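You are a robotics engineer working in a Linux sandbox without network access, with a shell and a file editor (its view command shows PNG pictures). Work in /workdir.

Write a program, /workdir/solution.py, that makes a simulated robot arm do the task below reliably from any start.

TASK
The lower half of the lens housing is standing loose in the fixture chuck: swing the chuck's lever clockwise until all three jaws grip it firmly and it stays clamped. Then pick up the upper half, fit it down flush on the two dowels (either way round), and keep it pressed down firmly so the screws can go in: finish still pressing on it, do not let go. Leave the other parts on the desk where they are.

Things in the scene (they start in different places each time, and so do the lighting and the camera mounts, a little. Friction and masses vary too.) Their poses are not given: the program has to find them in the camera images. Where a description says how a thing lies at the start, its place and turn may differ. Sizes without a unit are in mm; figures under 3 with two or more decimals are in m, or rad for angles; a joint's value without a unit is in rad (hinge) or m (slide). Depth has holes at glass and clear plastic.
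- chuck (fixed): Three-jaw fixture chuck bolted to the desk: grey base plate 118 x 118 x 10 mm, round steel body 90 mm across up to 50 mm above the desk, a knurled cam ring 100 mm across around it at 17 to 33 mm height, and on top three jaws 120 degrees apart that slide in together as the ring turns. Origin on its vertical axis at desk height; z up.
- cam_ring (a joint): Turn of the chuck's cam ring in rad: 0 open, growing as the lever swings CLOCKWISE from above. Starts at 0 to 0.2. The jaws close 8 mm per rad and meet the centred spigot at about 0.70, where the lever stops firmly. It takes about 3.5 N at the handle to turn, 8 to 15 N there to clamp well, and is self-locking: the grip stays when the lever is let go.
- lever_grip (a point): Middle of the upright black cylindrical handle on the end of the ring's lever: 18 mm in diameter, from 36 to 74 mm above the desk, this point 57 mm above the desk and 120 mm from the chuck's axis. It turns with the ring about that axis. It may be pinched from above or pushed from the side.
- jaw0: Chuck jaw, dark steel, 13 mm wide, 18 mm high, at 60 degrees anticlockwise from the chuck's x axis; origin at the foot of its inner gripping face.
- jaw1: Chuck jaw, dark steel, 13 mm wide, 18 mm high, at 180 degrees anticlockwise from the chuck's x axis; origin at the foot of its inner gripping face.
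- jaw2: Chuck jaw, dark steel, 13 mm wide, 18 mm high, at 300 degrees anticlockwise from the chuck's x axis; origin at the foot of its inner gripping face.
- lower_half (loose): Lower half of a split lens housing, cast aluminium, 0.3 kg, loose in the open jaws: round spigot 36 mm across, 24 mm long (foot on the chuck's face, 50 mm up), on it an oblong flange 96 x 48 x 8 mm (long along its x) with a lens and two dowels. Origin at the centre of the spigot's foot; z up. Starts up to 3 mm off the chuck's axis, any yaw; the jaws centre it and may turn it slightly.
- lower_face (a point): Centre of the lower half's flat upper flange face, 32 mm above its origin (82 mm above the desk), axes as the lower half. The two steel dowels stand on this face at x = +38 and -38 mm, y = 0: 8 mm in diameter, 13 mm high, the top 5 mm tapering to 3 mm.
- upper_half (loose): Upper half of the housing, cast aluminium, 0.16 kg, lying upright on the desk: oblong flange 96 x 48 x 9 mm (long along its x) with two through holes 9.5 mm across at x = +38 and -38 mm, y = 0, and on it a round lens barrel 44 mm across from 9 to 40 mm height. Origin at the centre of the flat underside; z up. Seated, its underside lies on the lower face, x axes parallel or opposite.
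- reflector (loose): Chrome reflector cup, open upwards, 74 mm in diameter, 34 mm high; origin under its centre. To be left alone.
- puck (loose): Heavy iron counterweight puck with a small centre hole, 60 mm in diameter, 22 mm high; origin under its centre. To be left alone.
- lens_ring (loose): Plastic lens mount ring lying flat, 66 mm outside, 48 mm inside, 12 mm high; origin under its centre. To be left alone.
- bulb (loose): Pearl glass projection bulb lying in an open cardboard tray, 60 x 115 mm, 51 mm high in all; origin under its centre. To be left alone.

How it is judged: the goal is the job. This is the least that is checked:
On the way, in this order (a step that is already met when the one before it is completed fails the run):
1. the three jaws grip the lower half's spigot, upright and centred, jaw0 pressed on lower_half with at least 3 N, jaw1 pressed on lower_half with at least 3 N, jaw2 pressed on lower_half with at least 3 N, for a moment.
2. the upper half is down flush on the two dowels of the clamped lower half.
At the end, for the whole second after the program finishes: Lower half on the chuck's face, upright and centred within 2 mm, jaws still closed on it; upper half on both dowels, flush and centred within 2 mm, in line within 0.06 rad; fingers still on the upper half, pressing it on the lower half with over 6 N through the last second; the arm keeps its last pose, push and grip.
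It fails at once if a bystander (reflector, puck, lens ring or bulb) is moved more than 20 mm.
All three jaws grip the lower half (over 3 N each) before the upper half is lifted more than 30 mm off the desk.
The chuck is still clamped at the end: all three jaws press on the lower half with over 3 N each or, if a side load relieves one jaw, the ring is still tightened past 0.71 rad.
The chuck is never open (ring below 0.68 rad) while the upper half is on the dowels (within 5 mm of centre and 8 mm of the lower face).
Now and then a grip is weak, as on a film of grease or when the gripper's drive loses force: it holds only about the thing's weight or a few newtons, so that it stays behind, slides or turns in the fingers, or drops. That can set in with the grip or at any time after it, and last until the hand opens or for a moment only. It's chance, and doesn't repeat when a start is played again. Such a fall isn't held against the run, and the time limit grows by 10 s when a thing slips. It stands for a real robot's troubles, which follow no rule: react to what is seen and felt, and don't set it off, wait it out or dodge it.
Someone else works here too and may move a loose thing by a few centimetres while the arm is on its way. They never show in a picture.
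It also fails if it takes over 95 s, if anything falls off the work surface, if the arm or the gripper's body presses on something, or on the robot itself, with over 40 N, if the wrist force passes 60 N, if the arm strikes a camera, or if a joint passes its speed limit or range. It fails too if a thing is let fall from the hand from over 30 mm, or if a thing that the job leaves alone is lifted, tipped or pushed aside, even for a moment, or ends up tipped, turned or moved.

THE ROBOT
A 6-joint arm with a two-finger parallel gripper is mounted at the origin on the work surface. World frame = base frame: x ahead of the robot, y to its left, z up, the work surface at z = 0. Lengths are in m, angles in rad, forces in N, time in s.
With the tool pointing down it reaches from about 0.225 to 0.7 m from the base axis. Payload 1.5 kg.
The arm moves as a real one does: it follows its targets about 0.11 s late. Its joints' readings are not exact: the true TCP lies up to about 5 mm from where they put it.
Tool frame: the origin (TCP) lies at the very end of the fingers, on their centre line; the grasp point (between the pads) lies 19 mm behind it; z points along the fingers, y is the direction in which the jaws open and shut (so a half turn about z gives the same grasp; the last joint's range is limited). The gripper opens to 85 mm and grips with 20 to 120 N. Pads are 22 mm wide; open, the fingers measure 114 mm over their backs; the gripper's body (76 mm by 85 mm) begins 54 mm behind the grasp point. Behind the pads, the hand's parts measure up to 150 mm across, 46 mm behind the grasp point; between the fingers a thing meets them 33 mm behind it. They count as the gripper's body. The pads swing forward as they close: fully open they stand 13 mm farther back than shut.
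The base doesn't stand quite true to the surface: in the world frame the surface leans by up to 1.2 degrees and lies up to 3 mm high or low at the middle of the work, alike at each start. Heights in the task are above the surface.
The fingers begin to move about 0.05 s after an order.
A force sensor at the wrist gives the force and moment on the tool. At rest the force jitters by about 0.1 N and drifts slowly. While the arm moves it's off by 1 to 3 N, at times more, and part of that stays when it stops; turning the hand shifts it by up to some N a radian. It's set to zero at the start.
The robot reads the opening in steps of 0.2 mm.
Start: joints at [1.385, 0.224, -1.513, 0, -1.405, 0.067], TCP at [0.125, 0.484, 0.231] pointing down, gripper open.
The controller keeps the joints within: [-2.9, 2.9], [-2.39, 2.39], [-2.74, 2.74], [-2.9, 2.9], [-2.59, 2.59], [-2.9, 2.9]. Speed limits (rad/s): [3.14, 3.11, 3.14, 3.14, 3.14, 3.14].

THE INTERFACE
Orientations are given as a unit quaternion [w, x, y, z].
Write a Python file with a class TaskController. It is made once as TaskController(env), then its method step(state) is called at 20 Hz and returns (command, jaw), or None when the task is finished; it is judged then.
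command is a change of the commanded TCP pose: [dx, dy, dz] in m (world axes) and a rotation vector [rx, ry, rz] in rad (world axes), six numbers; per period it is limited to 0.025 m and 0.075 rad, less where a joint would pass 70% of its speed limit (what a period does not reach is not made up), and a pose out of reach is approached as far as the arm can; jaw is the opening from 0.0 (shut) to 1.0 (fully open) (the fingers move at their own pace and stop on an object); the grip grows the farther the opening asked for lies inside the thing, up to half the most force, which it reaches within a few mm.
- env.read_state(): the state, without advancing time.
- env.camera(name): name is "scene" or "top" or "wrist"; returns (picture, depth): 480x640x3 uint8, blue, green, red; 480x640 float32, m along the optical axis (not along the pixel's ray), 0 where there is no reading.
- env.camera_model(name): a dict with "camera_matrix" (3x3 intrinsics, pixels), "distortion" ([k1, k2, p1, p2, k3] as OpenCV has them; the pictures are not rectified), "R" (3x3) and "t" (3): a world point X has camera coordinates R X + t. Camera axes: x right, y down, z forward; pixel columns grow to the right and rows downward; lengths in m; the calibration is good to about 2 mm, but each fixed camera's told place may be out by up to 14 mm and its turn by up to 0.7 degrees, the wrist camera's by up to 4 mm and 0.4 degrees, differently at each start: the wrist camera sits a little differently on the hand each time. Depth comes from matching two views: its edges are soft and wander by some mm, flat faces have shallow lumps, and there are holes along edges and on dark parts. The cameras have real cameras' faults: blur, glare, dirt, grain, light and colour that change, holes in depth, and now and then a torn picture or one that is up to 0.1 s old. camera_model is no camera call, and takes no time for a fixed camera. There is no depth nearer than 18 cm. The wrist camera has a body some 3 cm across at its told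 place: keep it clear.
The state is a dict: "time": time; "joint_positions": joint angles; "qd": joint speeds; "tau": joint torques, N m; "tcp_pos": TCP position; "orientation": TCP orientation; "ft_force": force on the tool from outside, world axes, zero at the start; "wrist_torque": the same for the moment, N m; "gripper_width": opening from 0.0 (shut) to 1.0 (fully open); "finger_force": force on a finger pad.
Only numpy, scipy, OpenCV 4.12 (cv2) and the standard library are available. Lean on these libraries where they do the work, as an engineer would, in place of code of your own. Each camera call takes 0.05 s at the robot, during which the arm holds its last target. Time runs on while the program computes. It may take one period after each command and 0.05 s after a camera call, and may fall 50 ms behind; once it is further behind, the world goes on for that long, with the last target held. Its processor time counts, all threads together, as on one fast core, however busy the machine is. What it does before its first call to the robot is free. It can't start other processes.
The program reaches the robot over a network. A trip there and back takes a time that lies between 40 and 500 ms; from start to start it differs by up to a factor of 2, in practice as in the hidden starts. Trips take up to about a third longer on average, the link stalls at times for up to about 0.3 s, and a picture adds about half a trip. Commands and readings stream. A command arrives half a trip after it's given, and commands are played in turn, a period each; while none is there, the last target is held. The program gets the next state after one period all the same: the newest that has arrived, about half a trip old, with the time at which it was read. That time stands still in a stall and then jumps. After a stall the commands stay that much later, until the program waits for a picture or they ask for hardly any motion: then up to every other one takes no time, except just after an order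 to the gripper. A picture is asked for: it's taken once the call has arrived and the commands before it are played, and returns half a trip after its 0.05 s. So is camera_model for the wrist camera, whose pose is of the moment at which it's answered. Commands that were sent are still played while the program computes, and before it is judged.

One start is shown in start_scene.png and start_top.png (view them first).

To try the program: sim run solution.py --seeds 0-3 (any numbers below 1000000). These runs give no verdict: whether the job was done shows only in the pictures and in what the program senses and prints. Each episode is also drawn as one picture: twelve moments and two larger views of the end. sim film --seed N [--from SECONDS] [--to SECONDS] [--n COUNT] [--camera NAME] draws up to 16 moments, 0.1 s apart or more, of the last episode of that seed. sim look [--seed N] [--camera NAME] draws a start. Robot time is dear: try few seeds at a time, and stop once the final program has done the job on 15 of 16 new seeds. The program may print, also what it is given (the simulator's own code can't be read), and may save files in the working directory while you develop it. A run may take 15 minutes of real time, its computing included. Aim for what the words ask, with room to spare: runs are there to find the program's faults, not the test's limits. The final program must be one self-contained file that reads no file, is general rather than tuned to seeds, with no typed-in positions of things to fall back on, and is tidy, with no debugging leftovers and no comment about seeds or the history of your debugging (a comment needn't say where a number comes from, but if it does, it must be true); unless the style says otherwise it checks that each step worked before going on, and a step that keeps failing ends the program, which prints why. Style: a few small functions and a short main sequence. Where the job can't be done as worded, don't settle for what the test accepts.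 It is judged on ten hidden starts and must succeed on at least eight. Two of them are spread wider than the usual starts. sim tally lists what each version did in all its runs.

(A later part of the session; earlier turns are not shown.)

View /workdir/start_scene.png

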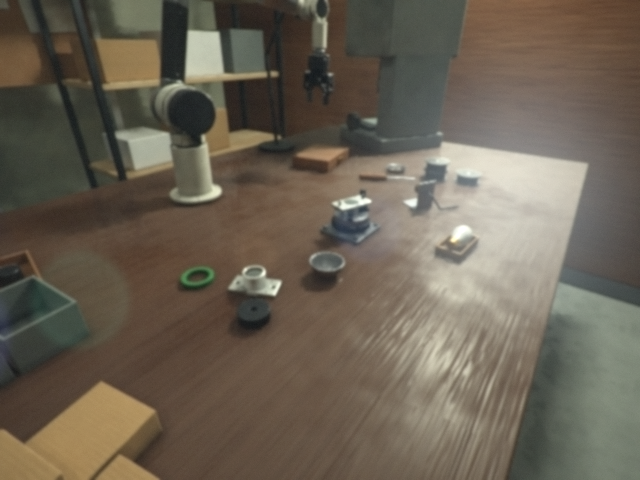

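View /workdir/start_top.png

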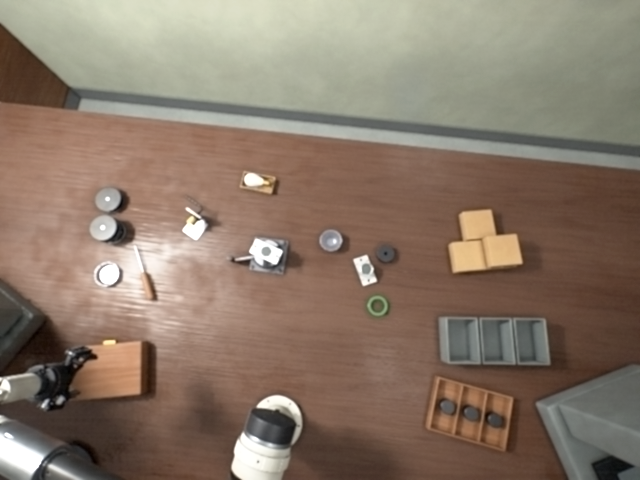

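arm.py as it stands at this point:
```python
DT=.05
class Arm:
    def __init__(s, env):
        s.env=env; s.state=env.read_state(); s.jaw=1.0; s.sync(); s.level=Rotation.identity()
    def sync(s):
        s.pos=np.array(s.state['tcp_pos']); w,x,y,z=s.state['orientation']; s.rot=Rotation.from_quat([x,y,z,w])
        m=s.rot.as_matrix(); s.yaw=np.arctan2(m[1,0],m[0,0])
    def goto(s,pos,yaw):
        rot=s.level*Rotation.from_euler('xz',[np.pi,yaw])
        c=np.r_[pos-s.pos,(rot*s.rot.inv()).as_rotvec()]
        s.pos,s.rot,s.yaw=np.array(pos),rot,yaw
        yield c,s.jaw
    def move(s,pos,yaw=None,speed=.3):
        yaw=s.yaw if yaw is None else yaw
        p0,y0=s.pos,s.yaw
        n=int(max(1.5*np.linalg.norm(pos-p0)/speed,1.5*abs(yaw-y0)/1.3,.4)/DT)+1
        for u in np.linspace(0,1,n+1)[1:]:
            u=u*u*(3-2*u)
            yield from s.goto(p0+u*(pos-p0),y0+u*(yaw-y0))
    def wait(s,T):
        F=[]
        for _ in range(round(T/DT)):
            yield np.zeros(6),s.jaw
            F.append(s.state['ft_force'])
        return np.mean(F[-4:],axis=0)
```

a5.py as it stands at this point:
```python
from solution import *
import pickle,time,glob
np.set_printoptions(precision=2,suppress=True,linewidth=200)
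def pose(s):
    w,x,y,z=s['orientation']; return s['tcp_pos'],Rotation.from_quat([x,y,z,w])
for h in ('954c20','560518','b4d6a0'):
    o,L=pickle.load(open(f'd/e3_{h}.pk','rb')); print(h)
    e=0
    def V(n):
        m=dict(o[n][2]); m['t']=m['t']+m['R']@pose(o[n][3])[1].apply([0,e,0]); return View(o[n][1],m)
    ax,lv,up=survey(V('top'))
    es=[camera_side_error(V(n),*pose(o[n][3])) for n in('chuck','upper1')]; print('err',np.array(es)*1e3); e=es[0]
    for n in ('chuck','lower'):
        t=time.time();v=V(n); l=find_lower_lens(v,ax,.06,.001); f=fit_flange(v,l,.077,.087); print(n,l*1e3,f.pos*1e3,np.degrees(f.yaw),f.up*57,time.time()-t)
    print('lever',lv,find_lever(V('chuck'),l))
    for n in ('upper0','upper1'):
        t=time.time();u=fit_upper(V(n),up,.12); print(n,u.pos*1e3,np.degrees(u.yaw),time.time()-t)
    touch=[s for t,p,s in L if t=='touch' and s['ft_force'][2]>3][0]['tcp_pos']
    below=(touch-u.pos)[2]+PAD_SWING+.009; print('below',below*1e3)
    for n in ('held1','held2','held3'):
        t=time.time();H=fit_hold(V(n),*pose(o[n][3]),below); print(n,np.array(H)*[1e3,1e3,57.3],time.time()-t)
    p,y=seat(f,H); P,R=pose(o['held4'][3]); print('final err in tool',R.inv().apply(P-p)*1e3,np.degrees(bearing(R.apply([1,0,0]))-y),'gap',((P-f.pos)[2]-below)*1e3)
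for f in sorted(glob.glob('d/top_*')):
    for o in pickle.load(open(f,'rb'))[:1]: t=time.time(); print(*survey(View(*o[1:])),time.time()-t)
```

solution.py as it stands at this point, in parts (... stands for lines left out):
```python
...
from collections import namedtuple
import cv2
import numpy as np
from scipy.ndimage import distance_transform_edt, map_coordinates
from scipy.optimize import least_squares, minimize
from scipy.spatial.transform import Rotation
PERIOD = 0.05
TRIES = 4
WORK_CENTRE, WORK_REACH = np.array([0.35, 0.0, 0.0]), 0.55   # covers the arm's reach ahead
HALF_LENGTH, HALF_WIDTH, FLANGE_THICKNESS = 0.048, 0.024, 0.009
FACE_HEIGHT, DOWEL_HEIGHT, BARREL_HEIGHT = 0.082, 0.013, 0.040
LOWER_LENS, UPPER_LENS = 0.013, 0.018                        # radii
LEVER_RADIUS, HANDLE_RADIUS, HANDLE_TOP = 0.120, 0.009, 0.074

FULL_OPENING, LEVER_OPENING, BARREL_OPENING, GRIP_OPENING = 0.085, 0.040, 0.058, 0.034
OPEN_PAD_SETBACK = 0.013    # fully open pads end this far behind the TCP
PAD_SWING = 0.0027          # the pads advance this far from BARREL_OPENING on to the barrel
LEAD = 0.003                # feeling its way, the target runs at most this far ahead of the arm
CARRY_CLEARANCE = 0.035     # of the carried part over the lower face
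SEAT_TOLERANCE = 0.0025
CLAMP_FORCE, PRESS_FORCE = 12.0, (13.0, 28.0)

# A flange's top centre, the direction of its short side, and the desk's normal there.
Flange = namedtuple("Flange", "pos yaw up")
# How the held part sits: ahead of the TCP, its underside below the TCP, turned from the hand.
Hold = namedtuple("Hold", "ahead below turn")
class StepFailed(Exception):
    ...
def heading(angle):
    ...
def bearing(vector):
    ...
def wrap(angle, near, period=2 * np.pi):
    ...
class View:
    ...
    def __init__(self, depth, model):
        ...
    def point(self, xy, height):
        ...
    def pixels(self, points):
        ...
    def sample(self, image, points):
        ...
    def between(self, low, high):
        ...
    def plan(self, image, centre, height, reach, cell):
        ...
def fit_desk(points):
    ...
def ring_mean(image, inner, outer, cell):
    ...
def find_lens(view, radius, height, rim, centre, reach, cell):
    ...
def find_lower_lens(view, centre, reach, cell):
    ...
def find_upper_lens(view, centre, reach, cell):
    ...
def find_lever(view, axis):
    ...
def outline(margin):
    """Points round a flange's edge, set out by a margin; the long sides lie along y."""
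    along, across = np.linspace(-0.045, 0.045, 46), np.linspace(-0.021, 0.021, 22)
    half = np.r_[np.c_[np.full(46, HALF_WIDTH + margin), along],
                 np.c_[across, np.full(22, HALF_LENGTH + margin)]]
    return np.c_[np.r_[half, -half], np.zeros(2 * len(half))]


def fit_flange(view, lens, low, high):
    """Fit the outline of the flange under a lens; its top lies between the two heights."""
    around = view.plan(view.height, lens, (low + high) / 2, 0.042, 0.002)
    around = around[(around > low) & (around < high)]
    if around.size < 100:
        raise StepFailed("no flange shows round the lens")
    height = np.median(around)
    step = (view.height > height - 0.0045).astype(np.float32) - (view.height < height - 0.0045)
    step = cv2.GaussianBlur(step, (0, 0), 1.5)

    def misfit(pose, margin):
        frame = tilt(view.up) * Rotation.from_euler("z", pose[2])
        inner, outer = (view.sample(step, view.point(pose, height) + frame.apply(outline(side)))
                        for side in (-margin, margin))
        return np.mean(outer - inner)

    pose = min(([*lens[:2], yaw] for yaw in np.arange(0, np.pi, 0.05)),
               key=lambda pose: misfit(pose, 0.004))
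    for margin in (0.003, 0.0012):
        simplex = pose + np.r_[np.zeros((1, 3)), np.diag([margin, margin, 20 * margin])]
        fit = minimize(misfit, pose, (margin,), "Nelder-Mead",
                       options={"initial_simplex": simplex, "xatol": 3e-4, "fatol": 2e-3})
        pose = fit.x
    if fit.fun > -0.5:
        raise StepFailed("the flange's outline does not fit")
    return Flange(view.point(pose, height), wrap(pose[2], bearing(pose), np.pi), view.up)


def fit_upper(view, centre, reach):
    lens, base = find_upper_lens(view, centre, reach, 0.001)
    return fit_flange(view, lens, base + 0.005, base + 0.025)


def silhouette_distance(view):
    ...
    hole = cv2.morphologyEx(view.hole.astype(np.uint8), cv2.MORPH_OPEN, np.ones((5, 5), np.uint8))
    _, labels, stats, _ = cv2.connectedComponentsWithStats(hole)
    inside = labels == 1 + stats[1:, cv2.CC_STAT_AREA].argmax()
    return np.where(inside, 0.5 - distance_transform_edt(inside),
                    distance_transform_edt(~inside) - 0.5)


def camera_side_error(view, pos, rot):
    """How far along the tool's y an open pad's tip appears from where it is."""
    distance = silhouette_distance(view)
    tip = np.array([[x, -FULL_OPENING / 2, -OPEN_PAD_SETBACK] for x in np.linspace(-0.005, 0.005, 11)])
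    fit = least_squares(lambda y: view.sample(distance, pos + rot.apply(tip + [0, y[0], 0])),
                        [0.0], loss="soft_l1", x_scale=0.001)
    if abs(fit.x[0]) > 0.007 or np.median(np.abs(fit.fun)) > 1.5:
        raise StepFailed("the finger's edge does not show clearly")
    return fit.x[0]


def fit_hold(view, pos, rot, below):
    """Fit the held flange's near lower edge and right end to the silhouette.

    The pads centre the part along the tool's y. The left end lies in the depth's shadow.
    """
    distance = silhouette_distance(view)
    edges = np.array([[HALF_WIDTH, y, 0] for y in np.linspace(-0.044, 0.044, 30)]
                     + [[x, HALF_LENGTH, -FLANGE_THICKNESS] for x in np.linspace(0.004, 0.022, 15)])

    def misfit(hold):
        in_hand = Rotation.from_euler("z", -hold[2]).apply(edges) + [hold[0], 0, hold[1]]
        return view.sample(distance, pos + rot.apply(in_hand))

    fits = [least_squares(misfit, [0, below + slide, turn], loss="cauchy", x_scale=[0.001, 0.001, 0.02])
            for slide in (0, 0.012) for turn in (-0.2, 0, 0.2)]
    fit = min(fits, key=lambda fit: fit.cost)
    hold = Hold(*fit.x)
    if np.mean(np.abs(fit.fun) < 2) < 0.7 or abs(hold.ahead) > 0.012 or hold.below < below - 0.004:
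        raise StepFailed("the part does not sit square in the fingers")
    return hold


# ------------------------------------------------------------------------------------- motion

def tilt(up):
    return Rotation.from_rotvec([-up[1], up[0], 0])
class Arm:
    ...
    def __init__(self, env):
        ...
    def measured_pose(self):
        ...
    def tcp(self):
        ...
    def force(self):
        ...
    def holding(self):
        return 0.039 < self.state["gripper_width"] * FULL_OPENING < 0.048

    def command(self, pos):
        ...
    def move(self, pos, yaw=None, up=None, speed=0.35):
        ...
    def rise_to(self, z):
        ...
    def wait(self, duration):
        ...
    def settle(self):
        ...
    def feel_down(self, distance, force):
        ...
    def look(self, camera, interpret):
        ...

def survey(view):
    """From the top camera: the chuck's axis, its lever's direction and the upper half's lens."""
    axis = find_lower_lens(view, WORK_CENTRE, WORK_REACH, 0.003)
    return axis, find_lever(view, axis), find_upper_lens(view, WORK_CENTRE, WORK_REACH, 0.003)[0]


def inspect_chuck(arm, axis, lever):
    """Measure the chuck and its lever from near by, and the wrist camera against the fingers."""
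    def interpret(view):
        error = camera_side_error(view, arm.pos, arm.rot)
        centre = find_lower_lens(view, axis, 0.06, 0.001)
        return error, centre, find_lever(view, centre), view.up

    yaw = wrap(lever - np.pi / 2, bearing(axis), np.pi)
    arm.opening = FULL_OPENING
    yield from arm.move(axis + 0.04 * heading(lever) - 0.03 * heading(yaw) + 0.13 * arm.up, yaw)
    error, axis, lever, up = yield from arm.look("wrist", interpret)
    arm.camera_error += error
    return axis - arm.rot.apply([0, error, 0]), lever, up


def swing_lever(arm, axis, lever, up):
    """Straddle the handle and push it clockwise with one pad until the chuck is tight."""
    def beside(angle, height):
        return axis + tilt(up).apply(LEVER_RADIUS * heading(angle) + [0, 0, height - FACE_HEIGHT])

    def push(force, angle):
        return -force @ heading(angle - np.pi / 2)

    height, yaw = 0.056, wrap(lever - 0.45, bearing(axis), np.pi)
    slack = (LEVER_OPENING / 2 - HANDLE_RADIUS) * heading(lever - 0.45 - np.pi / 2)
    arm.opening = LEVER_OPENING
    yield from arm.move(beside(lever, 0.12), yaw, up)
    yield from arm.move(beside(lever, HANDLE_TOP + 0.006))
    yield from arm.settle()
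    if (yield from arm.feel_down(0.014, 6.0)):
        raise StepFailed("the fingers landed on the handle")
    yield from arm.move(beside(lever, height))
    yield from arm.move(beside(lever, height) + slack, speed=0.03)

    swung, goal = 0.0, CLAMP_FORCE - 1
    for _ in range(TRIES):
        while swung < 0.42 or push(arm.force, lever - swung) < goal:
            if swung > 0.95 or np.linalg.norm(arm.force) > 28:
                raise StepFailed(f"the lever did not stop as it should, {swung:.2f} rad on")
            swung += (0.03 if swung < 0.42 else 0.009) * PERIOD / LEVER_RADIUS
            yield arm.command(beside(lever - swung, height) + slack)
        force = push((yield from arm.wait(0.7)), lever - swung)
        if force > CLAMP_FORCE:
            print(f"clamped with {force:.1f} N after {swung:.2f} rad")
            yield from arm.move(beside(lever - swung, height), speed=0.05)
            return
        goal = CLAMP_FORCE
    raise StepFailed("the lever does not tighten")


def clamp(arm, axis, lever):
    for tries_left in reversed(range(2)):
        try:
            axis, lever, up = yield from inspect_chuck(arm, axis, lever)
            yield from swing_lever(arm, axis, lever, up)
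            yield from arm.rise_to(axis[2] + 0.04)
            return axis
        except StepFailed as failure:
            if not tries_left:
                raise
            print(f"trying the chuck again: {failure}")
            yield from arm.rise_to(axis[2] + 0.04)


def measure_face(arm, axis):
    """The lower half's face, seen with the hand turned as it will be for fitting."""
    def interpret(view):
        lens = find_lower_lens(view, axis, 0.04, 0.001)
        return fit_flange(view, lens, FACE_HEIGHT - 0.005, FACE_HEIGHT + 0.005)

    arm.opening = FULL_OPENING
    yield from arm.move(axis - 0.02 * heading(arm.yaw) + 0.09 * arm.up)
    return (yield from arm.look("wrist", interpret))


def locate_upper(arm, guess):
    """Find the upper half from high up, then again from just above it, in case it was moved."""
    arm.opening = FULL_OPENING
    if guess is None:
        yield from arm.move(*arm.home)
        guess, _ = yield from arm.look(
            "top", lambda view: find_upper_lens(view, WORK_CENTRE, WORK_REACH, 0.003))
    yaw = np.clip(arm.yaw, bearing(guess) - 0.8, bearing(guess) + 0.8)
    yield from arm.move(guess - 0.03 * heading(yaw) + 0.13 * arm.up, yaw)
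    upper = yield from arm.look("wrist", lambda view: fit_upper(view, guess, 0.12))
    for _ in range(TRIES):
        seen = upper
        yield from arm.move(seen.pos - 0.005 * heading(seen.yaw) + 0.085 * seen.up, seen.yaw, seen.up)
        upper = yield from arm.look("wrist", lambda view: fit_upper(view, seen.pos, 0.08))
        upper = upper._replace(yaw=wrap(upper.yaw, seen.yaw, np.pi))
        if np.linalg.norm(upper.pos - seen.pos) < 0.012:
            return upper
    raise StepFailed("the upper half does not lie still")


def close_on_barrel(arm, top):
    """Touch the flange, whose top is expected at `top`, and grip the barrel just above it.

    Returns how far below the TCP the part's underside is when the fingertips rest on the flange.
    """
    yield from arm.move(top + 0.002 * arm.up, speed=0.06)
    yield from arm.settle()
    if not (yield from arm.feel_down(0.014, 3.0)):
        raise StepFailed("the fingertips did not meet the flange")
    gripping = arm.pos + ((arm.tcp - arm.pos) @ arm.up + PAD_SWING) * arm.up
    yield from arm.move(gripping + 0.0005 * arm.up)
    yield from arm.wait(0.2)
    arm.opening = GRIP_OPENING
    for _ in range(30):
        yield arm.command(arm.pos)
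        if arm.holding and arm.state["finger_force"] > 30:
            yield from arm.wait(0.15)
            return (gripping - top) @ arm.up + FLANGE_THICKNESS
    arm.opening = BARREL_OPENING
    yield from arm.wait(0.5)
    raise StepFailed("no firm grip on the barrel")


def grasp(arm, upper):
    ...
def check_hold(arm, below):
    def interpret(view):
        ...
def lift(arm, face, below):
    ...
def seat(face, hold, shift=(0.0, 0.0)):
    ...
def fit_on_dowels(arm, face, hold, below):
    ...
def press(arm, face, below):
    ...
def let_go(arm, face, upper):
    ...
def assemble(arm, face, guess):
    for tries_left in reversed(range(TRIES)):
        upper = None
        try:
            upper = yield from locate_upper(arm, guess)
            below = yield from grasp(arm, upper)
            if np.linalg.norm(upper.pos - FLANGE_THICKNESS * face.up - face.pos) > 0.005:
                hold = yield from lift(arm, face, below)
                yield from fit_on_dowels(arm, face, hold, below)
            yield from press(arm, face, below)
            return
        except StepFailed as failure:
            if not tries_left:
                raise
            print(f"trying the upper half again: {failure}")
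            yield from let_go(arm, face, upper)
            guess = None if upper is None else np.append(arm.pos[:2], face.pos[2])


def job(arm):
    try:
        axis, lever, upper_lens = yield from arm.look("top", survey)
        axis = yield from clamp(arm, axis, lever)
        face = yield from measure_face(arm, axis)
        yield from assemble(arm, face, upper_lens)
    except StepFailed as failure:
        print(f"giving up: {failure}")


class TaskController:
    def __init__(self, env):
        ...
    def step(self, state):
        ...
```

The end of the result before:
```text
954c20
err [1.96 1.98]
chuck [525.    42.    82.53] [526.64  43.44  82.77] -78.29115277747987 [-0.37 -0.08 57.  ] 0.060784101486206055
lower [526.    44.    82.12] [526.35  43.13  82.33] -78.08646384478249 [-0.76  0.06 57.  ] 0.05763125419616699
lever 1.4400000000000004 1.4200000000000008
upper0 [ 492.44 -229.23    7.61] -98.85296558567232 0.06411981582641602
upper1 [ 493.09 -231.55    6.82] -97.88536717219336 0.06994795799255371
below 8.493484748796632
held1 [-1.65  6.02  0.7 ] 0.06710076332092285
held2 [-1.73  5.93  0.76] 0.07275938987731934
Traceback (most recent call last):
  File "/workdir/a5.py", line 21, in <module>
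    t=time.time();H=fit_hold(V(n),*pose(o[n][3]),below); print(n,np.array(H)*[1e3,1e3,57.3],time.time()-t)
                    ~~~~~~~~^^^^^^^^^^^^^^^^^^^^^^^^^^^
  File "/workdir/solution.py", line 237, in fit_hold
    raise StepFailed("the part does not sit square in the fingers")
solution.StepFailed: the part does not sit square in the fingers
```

```bash
cd /workdir; sed -i 's/or hold.below < below - 0.004/or hold.below < below - 0.014/' solution.py; cat >> a5.py <<'E'
E
sed -i "s/^for f in sorted.*/for f in []:/" a5.py
python3 - <<'E'
s=open('a5.py').read()
s=s.replace("    p,y=seat","""        v=V(n); P,R=pose(o[n][3]); im=o[n][0].copy(); im[v.hole]=im[v.hole]*[1,.7,.7]
        E=np.array([[x,y,z] for x in np.linspace(-.024,.024,13) for y in np.linspace(-.048,.048,25) for z in (0,-.009) if (x>.0239 or abs(y)>.0479)])
        for r,c in v.pixels(P+R.apply(Rotation.from_euler('z',-H[2]).apply(E)+[H[0],0,H[1]])).T: im[round(r),round(c)]=(0,0,255)
        if n!='held2': T.append(cv2.resize(im[200:360,200:600],None,fx=2.4,fy=2.4,interpolation=0))
    p,y=seat""").replace("def pose","T=[]\ndef pose")+"cv2.imwrite('m0.png',np.vstack([np.hstack(T[i:i+2]) for i in (0,2,4)]))\n"
open('a5.py','w').write(s)
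E
OMP_NUM_THREADS=1 python3 a5.py
```

View /workdir/m0.png

```text
954c20
err [1.96 1.98]
chuck [525.    42.    82.53] [526.64  43.44  82.77] -78.29115277747987 [-0.37 -0.08 57.  ] 0.05086970329284668
lower [526.    44.    82.12] [526.35  43.13  82.33] -78.08646384478249 [-0.76  0.06 57.  ] 0.048722267150878906
lever 1.4400000000000004 1.4200000000000008
upper0 [ 492.44 -229.23    7.61] -98.85296558567232 0.06441402435302734
upper1 [ 493.09 -231.55    6.82] -97.88536717219336 0.0663599967956543
below 8.493484748796632
held1 [-1.65  6.02  0.7 ] 0.06188321113586426
held2 [-1.73  5.93  0.76] 0.06609702110290527
Traceback (most recent call last):
  File "/workdir/a5.py", line 22, in <module>
    t=time.time();H=fit_hold(V(n),*pose(o[n][3]),below); print(n,np.array(H)*[1e3,1e3,57.3],time.time()-t)
                    ~~~~~~~~^^^^^^^^^^^^^^^^^^^^^^^^^^^
  File "/workdir/solution.py", line 237, in fit_hold
    raise StepFailed("the part does not sit square in the fingers")
solution.StepFailed: the part does not sit square in the fingers
```

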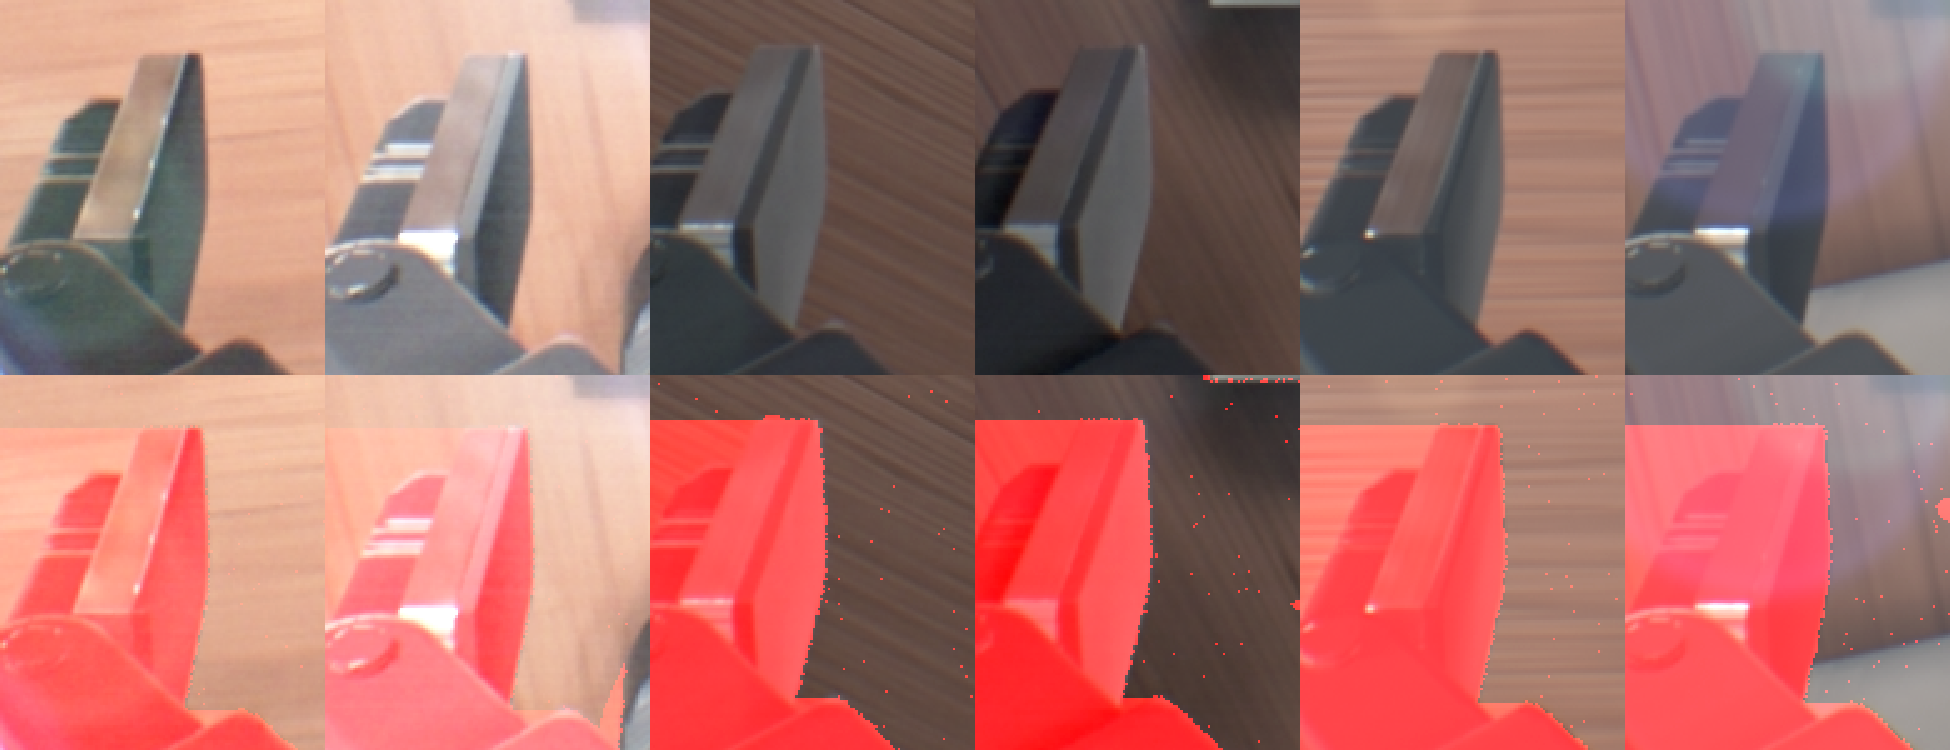

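```bash
cd /workdir; sed -i 's/or hold.below < below - 0.014/or hold.below < below - 0.004/' solution.py; sed 's/        raise StepFailed("the part does not sit square in the fingers")/        print("BAD",fit.fun,[(f.x*1e3,f.cost) for f in fits])/' solution.py > sdbg.py; sed -i 's/from solution/from sdbg/' a5.py; OMP_NUM_THREADS=1 python3 a5.py
```

View /workdir/m0.png

```text
954c20
err [1.96 1.98]
chuck [525.    42.    82.53] [526.64  43.44  82.77] -78.29115277747987 [-0.37 -0.08 57.  ] 0.0485227108001709
lower [526.    44.    82.12] [526.35  43.13  82.33] -78.08646384478249 [-0.76  0.06 57.  ] 0.0455629825592041
lever 1.4400000000000004 1.4200000000000008
upper0 [ 492.44 -229.23    7.61] -98.85296558567232 0.05678272247314453
upper1 [ 493.09 -231.55    6.82] -97.88536717219336 0.05870509147644043
below 8.493484748796632
held1 [-1.65  6.02  0.7 ] 0.05696535110473633
held2 [-1.73  5.93  0.76] 0.06006598472595215
BAD [-0. -0. -0. -0. -0. -0. -0.  0.  0.  0.  0.  0.  0.  0.  0.  0.  0.  0.  0.  0.  0.  0.  0.  0.  0.  0.  0.  0.  0.  0. -0. -0. -0. -0. -0. -0. -0. -0. -0.  0.  0.  0.  0.  0.  0.] [(array([-1.82,  5.9 , 12.61]), np.float64(1.8428616476412856)), (array([-1.82,  5.9 , 12.61]), np.float64(1.842861647601839)), (array([-1.82,  5.9 , 12.61]), np.float64(1.8428616476095128)), (array([-1.82,  5.9 , 12.61]), np.float64(1.8428616476606345)), (array([-1.82,  5.9 , 12.61]), np.float64(1.8428616476160107)), (array([-6.41e+08,  1.83e+09,  1.71e+02]), np.float64(4.774401519651727e-11))]
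held3 [-6.41e+08  1.83e+09  9.82e+00] 0.06862258911132812
final err in tool [-6.29e+08 -1.20e+08  1.83e+09] 9.926896117914316 gap -1.6584046754629518
560518
err [-1.96 -1.91]
chuck [641.  102.   83.7] [641.06 103.84  83.41] -45.48289787886503 [-0.22  0.23 57.  ] 0.03931760787963867
lower [642.   102.    83.57] [642.4  101.87  83.22] -45.94403800437834 [-0.45  0.09 57.  ] 0.0418848991394043
lever 2.08 2.0699999999999994
upper0 [ 689.78 -149.56    9.46] 66.27133809377293 0.058834075927734375
upper1 [ 692.  -151.8   10.5] 65.72116129106658 0.058943748474121094
below 6.289363327954219
held1 [-1.38  6.3   0.04] 0.05470132827758789
held2 [-1.41  6.3   0.11] 0.061751604080200195
held3 [-1.46  6.2   0.29] 0.05546450614929199
final err in tool [-1.38 -1.29 -0.69] 0.2293132928898045 gap 0.6024096070382573
b4d6a0
err [1.53 1.47]
chuck [582.   -19.    82.07] [582.49 -17.51  81.86] 59.16478113517928 [-0.3   0.43 57.  ] 0.03890347480773926
lower [583.   -20.    81.15] [582.82 -19.29  80.93] 59.40642176012057 [-0.43  0.34 57.  ] 0.043298959732055664
lever 1.54 1.5300000000000002
upper0 [ 399.19 -412.81    6.66] -100.0851306235444 0.05846261978149414
upper1 [ 402.16 -412.81    5.87] -100.29458323902055 0.0576939582824707
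below 8.464903191518964
held1 [-3.44  7.38 -1.61] 0.055755615234375
held2 [-3.44  7.47 -1.58] 0.056970834732055664
held3 [-3.45  7.44 -1.6 ] 0.05292463302612305
final err in tool [ -3.48   2.38 -13.11] -0.9599291769338784 gap 12.110234233464121
```

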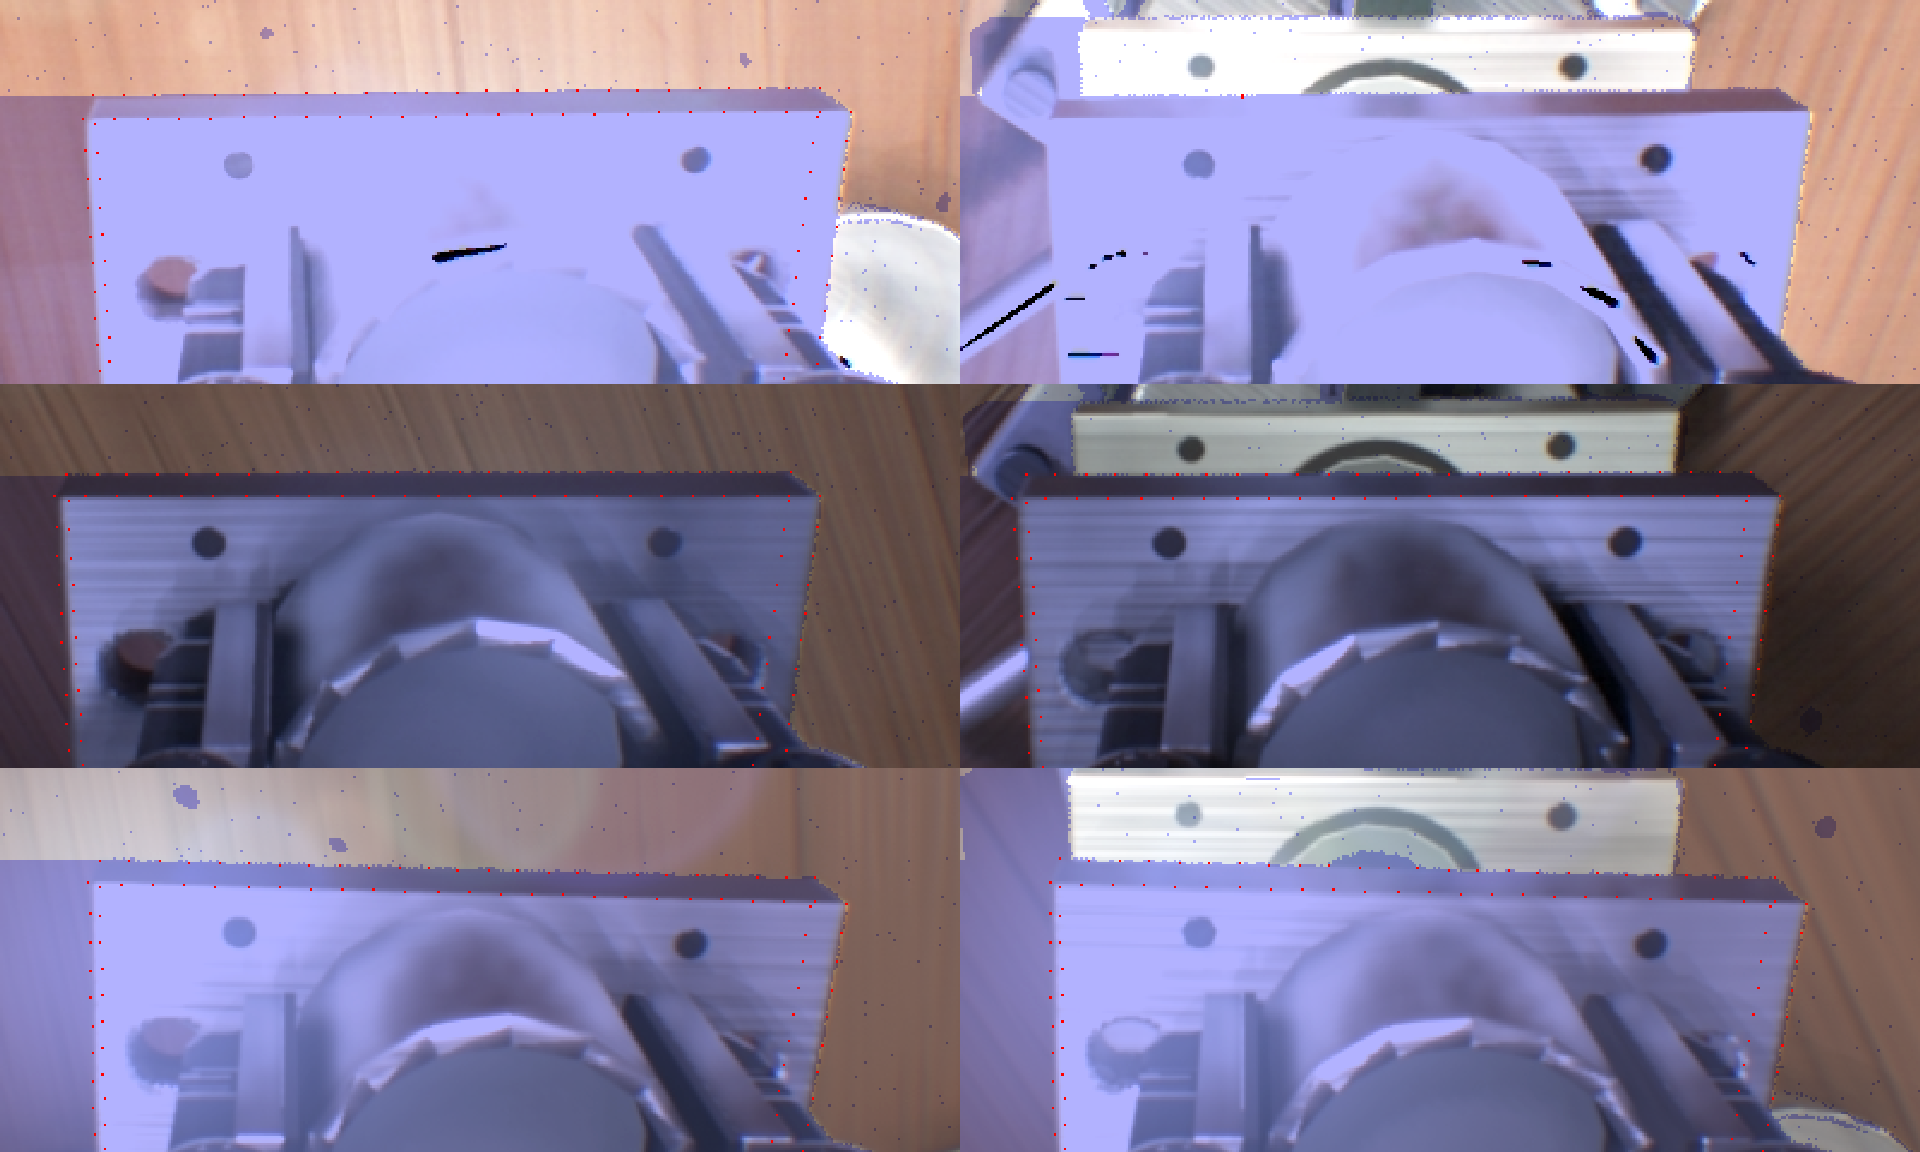

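```bash
cd /workdir; python3 - <<'E'
s=open('solution.py').read()
def rep(a,b):
    global s
    assert s.count(a)==1,a
    s=s.replace(a,b)
rep('''    fits = [least_squares(misfit, [0, below + slide, turn], loss="cauchy", x_scale=[0.001, 0.001, 0.02])
            for slide in (0, 0.012) for turn in (-0.2, 0, 0.2)]
    fit = min(fits, key=lambda fit: fit.cost)
    hold = Hold(*fit.x)
    if np.mean(np.abs(fit.fun) < 2) < 0.7 or abs(hold.ahead) > 0.012 or hold.below < below - 0.004:
        raise StepFailed("the part does not sit square in the fingers")
    return hold
''','''    bounds = [-0.012, below - 0.006, -0.5], [0.012, below + 0.020, 0.5]
    fits = [least_squares(misfit, [0, below + slide, turn], bounds=bounds, loss="cauchy",
                          x_scale=[0.001, 0.001, 0.02], max_nfev=30)
            for slide in (0, 0.012) for turn in (-0.2, 0, 0.2)]
    fit = min(fits, key=lambda fit: fit.cost)
    if np.mean(np.abs(fit.fun) < 2) < 0.75:
        raise StepFailed("the part does not sit square in the fingers")
    return Hold(*fit.x)
''')
rep("SEAT_TOLERANCE = 0.0025","SEAT_TOLERANCE = 0.0035")
rep("0.039 < self.state[\"gripper_width\"] * FULL_OPENING < 0.048","0.037 < self.state[\"gripper_width\"] * FULL_OPENING < 0.054")
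rep('''def fit_upper(view''','''def fit_lower(view, centre, reach):
    lens = find_lower_lens(view, centre, reach, 0.001)
    return fit_flange(view, lens, FACE_HEIGHT - 0.005, FACE_HEIGHT + 0.005)


def fit_upper(view''')
a=s.index("def inspect_chuck"); b=s.index("    def beside(")
s=s[:a]+'''def inspect_chuck(arm, axis, lever):
    """Measure the lower half and the lever from near by, and the camera against the fingers."""
    def interpret(view):
        face = fit_lower(view, axis, 0.06)
        return camera_side_error(view, arm.pos, arm.rot), face, find_lever(view, face.pos)

    yaw = wrap(lever - np.pi / 2, bearing(axis), np.pi)
    arm.opening = FULL_OPENING
    yield from arm.move(axis + 0.04 * heading(lever) - 0.03 * heading(yaw) + 0.13 * arm.up, yaw)
    error, face, lever = yield from arm.look("wrist", interpret)
    arm.camera_error += error
    return face._replace(pos=face.pos - arm.rot.apply([0, error, 0])), lever


def swing_lever(arm, face, lever):
    """Straddle the handle and push it clockwise with one pad until the chuck is tight."""
'''+s[b:]
rep('''        return axis + tilt(up).apply(LEVER_RADIUS * heading(angle) + [0, 0, height - FACE_HEIGHT])''',
'''        offset = LEVER_RADIUS * heading(angle) + [0, 0, height - FACE_HEIGHT]
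        return face.pos + tilt(face.up).apply(offset)''')
rep("wrap(lever - 0.45, bearing(axis), np.pi)","wrap(lever - 0.45, bearing(face.pos), np.pi)")
rep("0.12), yaw, up)","0.12), yaw, face.up)")
a=s.index("def clamp("); b=s.index("def locate_upper")
s=s[:a]+'''def clamp(arm, axis, lever):
    for tries_left in reversed(range(2)):
        try:
            face, lever = yield from inspect_chuck(arm, axis, lever)
            yield from swing_lever(arm, face, lever)
            yield from arm.rise_to(face.pos[2] + 0.035)
            return face
        except StepFailed as failure:
            if not tries_left:
                raise
            print(f"trying the chuck again: {failure}")
            yield from arm.rise_to(axis[2] + 0.05)


def look_closely(arm, flange, fit):
    """Measure a flange with the hand turned as for holding it, so that camera errors cancel."""
    arm.opening = FULL_OPENING
    for _ in range(TRIES):
        expected = flange
        above = flange.pos - 0.008 * heading(flange.yaw) + 0.085 * flange.up
        yield from arm.move(above, flange.yaw, flange.up)
        flange = yield from arm.look("wrist", lambda view: fit(view, expected.pos, 0.08))
        flange = flange._replace(yaw=wrap(flange.yaw, expected.yaw, np.pi))
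        if np.linalg.norm(flange.pos - expected.pos) < 0.012 and abs(flange.yaw - expected.yaw) < 0.15:
            return flange
    raise StepFailed("the part does not lie still")


'''+s[b:]
a=s.index("    for _ in range(TRIES):\n        seen"); b=s.index("def close_on_barrel")
s=s[:a]+"    return (yield from look_closely(arm, upper, fit_upper))\n\n\n"+s[b:]
rep('''        axis = yield from clamp(arm, axis, lever)
        face = yield from measure_face(arm, axis)
''','''        face = yield from clamp(arm, axis, lever)
        face = yield from look_closely(arm, face, fit_lower)
''')
rep('''guess):
    for tries_left in reversed(range(TRIES)):''','''guess):
    for tries_left in reversed(range(6)):''')
open('solution.py','w').write(s)
E
cat > wrap.py <<'E'

# ---- development recorder
import pickle,hashlib,builtins
np.set_printoptions(precision=1,suppress=True,linewidth=200)
_T=TaskController; REC=dict(pics=[],log=[],ev=[]); CUR={}
def print(*a): builtins.print('%.1f'%CUR['arm'].state['time'],*a); REC['ev'].append((CUR['arm'].state['time'],a))
def _spy(name,fmt):
    f=globals()[name]
    def g(*a):
        r=f(*a); print(name,fmt(r)); return r
    globals()[name]=g
_spy('fit_flange',lambda f:(f.pos*1e3,round(float(np.degrees(f.yaw)),1)))
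_spy('fit_hold',lambda h:np.array(h)*[1e3,1e3,57.3])
_spy('camera_side_error',lambda e:round(e*1e3,1))
_fd=Arm.feel_down
def _feel(s,d,f):
    lat=[]
    g=_fd(s,d,f)
    while True:
        try: c=next(g)
        except StopIteration as e: r=e.value; break
        if s.force[2]<3: lat.append(s.rot.inv().apply(s.force)[:2])
        yield c
    if lat and (r or f>9): print('feel',r,s.tcp*1e3,'side',np.mean(lat[-5:],axis=0))
    return r
Arm.feel_down=_feel
_cb=close_on_barrel
def close_on_barrel(a,t):
    b=yield from _cb(a,t); print('below %.1f'%(b*1e3),a.force,'ff %.0f'%a.state['finger_force']); return b
class _Env:
    def __init__(s,e): s.e=e; s.read_state=e.read_state
    def camera(s,n): s.p=s.e.camera(n); return s.p
    def camera_model(s,n):
        m=s.e.camera_model(n); REC['pics'].append((n,*s.p,m,s.e.read_state())); return m
class TaskController(_T):
    def __init__(s,env): super().__init__(_Env(env)); CUR['arm']=s.arm
    def step(s,st):
        REC['log'].append((s.arm.pos,s.arm.opening,st)); r=super().step(st)
        if r is None:
            h=hashlib.md5(REC['pics'][0][1].tobytes()).hexdigest()[:6]; print(h,s.arm.force); pickle.dump(REC,open(f'd/r_{h}.pk','wb'))
        return r
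E
cat solution.py wrap.py > dbg.py; sim run dbg.py --seeds 2-5
```

```text
seed 2: ran (45.06 s, 0.44 s of it while the program computed)
  peaks (forces smoothed over 0.04 s; joint_speed as a share of its limit): {'wrist_N': 41.35, 'joint_speed': 0.4}; upsets: ['upper_half was moved 19 mm at 20.9 s']
  printed:
    4.4 fit_flange (array([582.4, -18.6,  82. ]), 59.2)
    4.4 camera_side_error 1.5
    15.8 clamped with 14.6 N after 0.68 rad
    19.0 fit_flange (array([583.4, -18. ,  81.4]), 59.8)
    22.0 fit_flange (array([ 399.2, -413.1,    6.6]), -100.4)
    25.1 fit_flange (array([ 403.5, -409.8,    6.7]), -100.4)
    30.9 feel True [ 403.8 -410.     2.6] side [0.1 0.3]
    31.9 below 7.6 [ 1.6  1.1 25.4] ff 71
    33.9 fit_hold [-1.4  7.4  0. ]
    38.3 fit_hold [-1.4  7.5  0. ]
    42.2 feel True [584.6 -16.4  89.5] side [ 0.1 -0.1]
    43.5 pressing with 16.2 N, 0.5 mm from the expected height
    43.5 cd59d4 [-4.3  1.1 16.2]
seed 3: ran (45.26 s, 0.42 s of it while the program computed)
  peaks (forces smoothed over 0.04 s; joint_speed as a share of its limit): {'wrist_N': 47.54, 'joint_speed': 0.46}; upsets: ['upper_half was moved 25 mm at 3.1 s']
  printed:
    4.2 fit_flange (array([573.5,  62.9,  84.1]), 0.6)
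    4.2 camera_side_error 0.7
    18.5 clamped with 15.5 N after 0.79 rad
    22.0 fit_flange (array([573.5,  62.3,  83.5]), 0.6)
    24.6 fit_flange (array([404.2, -64.4,   9.9]), 41.3)
    26.6 fit_flange (array([403.8, -62.2,   8.8]), 41.3)
    32.8 feel True [404.3 -62.3   3.3] side [-0.2  0. ]
    33.8 below 6.3 [ 3.2  3.6 20.1] ff 71
    35.8 fit_hold [-0.4  4.7  0.3]
    38.4 fit_hold [-0.4  4.7  0.3]
    42.4 feel True [574.6  62.7  89.6] side [-0.1 -0. ]
    43.7 pressing with 20.2 N, -0.2 mm from the expected height
    43.7 123ce6 [-5.7  1.1 20.2]
seed 4: ran (41.36 s, 0.41 s of it while the program computed)
  peaks (forces smoothed over 0.04 s; joint_speed as a share of its limit): {'wrist_N': 38.21, 'joint_speed': 0.37}
  printed:
    4.4 fit_flange (array([655.6, -32.1,  78.2]), -24.0)
    4.4 camera_side_error 1.4
    15.4 clamped with 13.4 N after 0.68 rad
    18.9 fit_flange (array([656.3, -34.1,  77.9]), -23.7)
    21.8 fit_flange (array([ 430.9, -394.3,    2.6]), -31.4)
    23.6 fit_flange (array([ 431.9, -395.1,    3.2]), -30.9)
    28.5 feel True [ 432.2 -395.3    2.8] side [0.4 0.1]
    29.5 below 11.3 [-0.6 -1.2 24.5] ff 72
    31.3 fit_hold [-1.1 11.4  0. ]
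    34.8 fit_hold [-1.  11.3  0. ]
    38.6 feel True [657.2 -34.   90. ] side [-4.4 -3.6]
    39.9 pressing with 16.0 N, 0.7 mm from the expected height
    39.9 a6429c [-7.5  4.3 16. ]
seed 5: ran (42.62 s, 0.47 s of it while the program computed)
  peaks (forces smoothed over 0.04 s; joint_speed as a share of its limit): {'wrist_N': 34.17, 'joint_speed': 0.39}
  printed:
    4.4 fit_flange (array([650.6,   3.3,  80.4]), 18.0)
    4.4 camera_side_error 2.1
    16.6 clamped with 13.8 N after 0.76 rad
    19.7 fit_flange (array([650.7,   5.3,  79.8]), 17.1)
    21.7 fit_flange (array([ 692.3, -126.6,    7.4]), -99.0)
    25.0 fit_flange (array([ 689.7, -129.6,    7.3]), -98.0)
    30.1 feel True [ 689.9 -129.9    5.1] side [0.1 0.1]
    31.1 below 9.6 [-1.3  1.6 25.9] ff 68
    32.9 fit_hold [-0.3  9.1  0.1]
    36.2 fit_hold [-0.3  9.   0.3]
    39.9 feel True [651.3   5.9  90.1] side [  2.3 -10.9]
    41.1 pressing with 15.9 N, 0.7 mm from the expected height
    41.1 f9fd0e [-5.2 10.9 15.9]
seed 2 drawn, picture: /workdir/pics/film_25_2.png
seed 3 drawn, picture: /workdir/pics/film_25_3.png
seed 4 drawn, picture: /workdir/pics/film_25_4.png
seed 5 drawn, picture: /workdir/pics/film_25_5.png
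4 run
```

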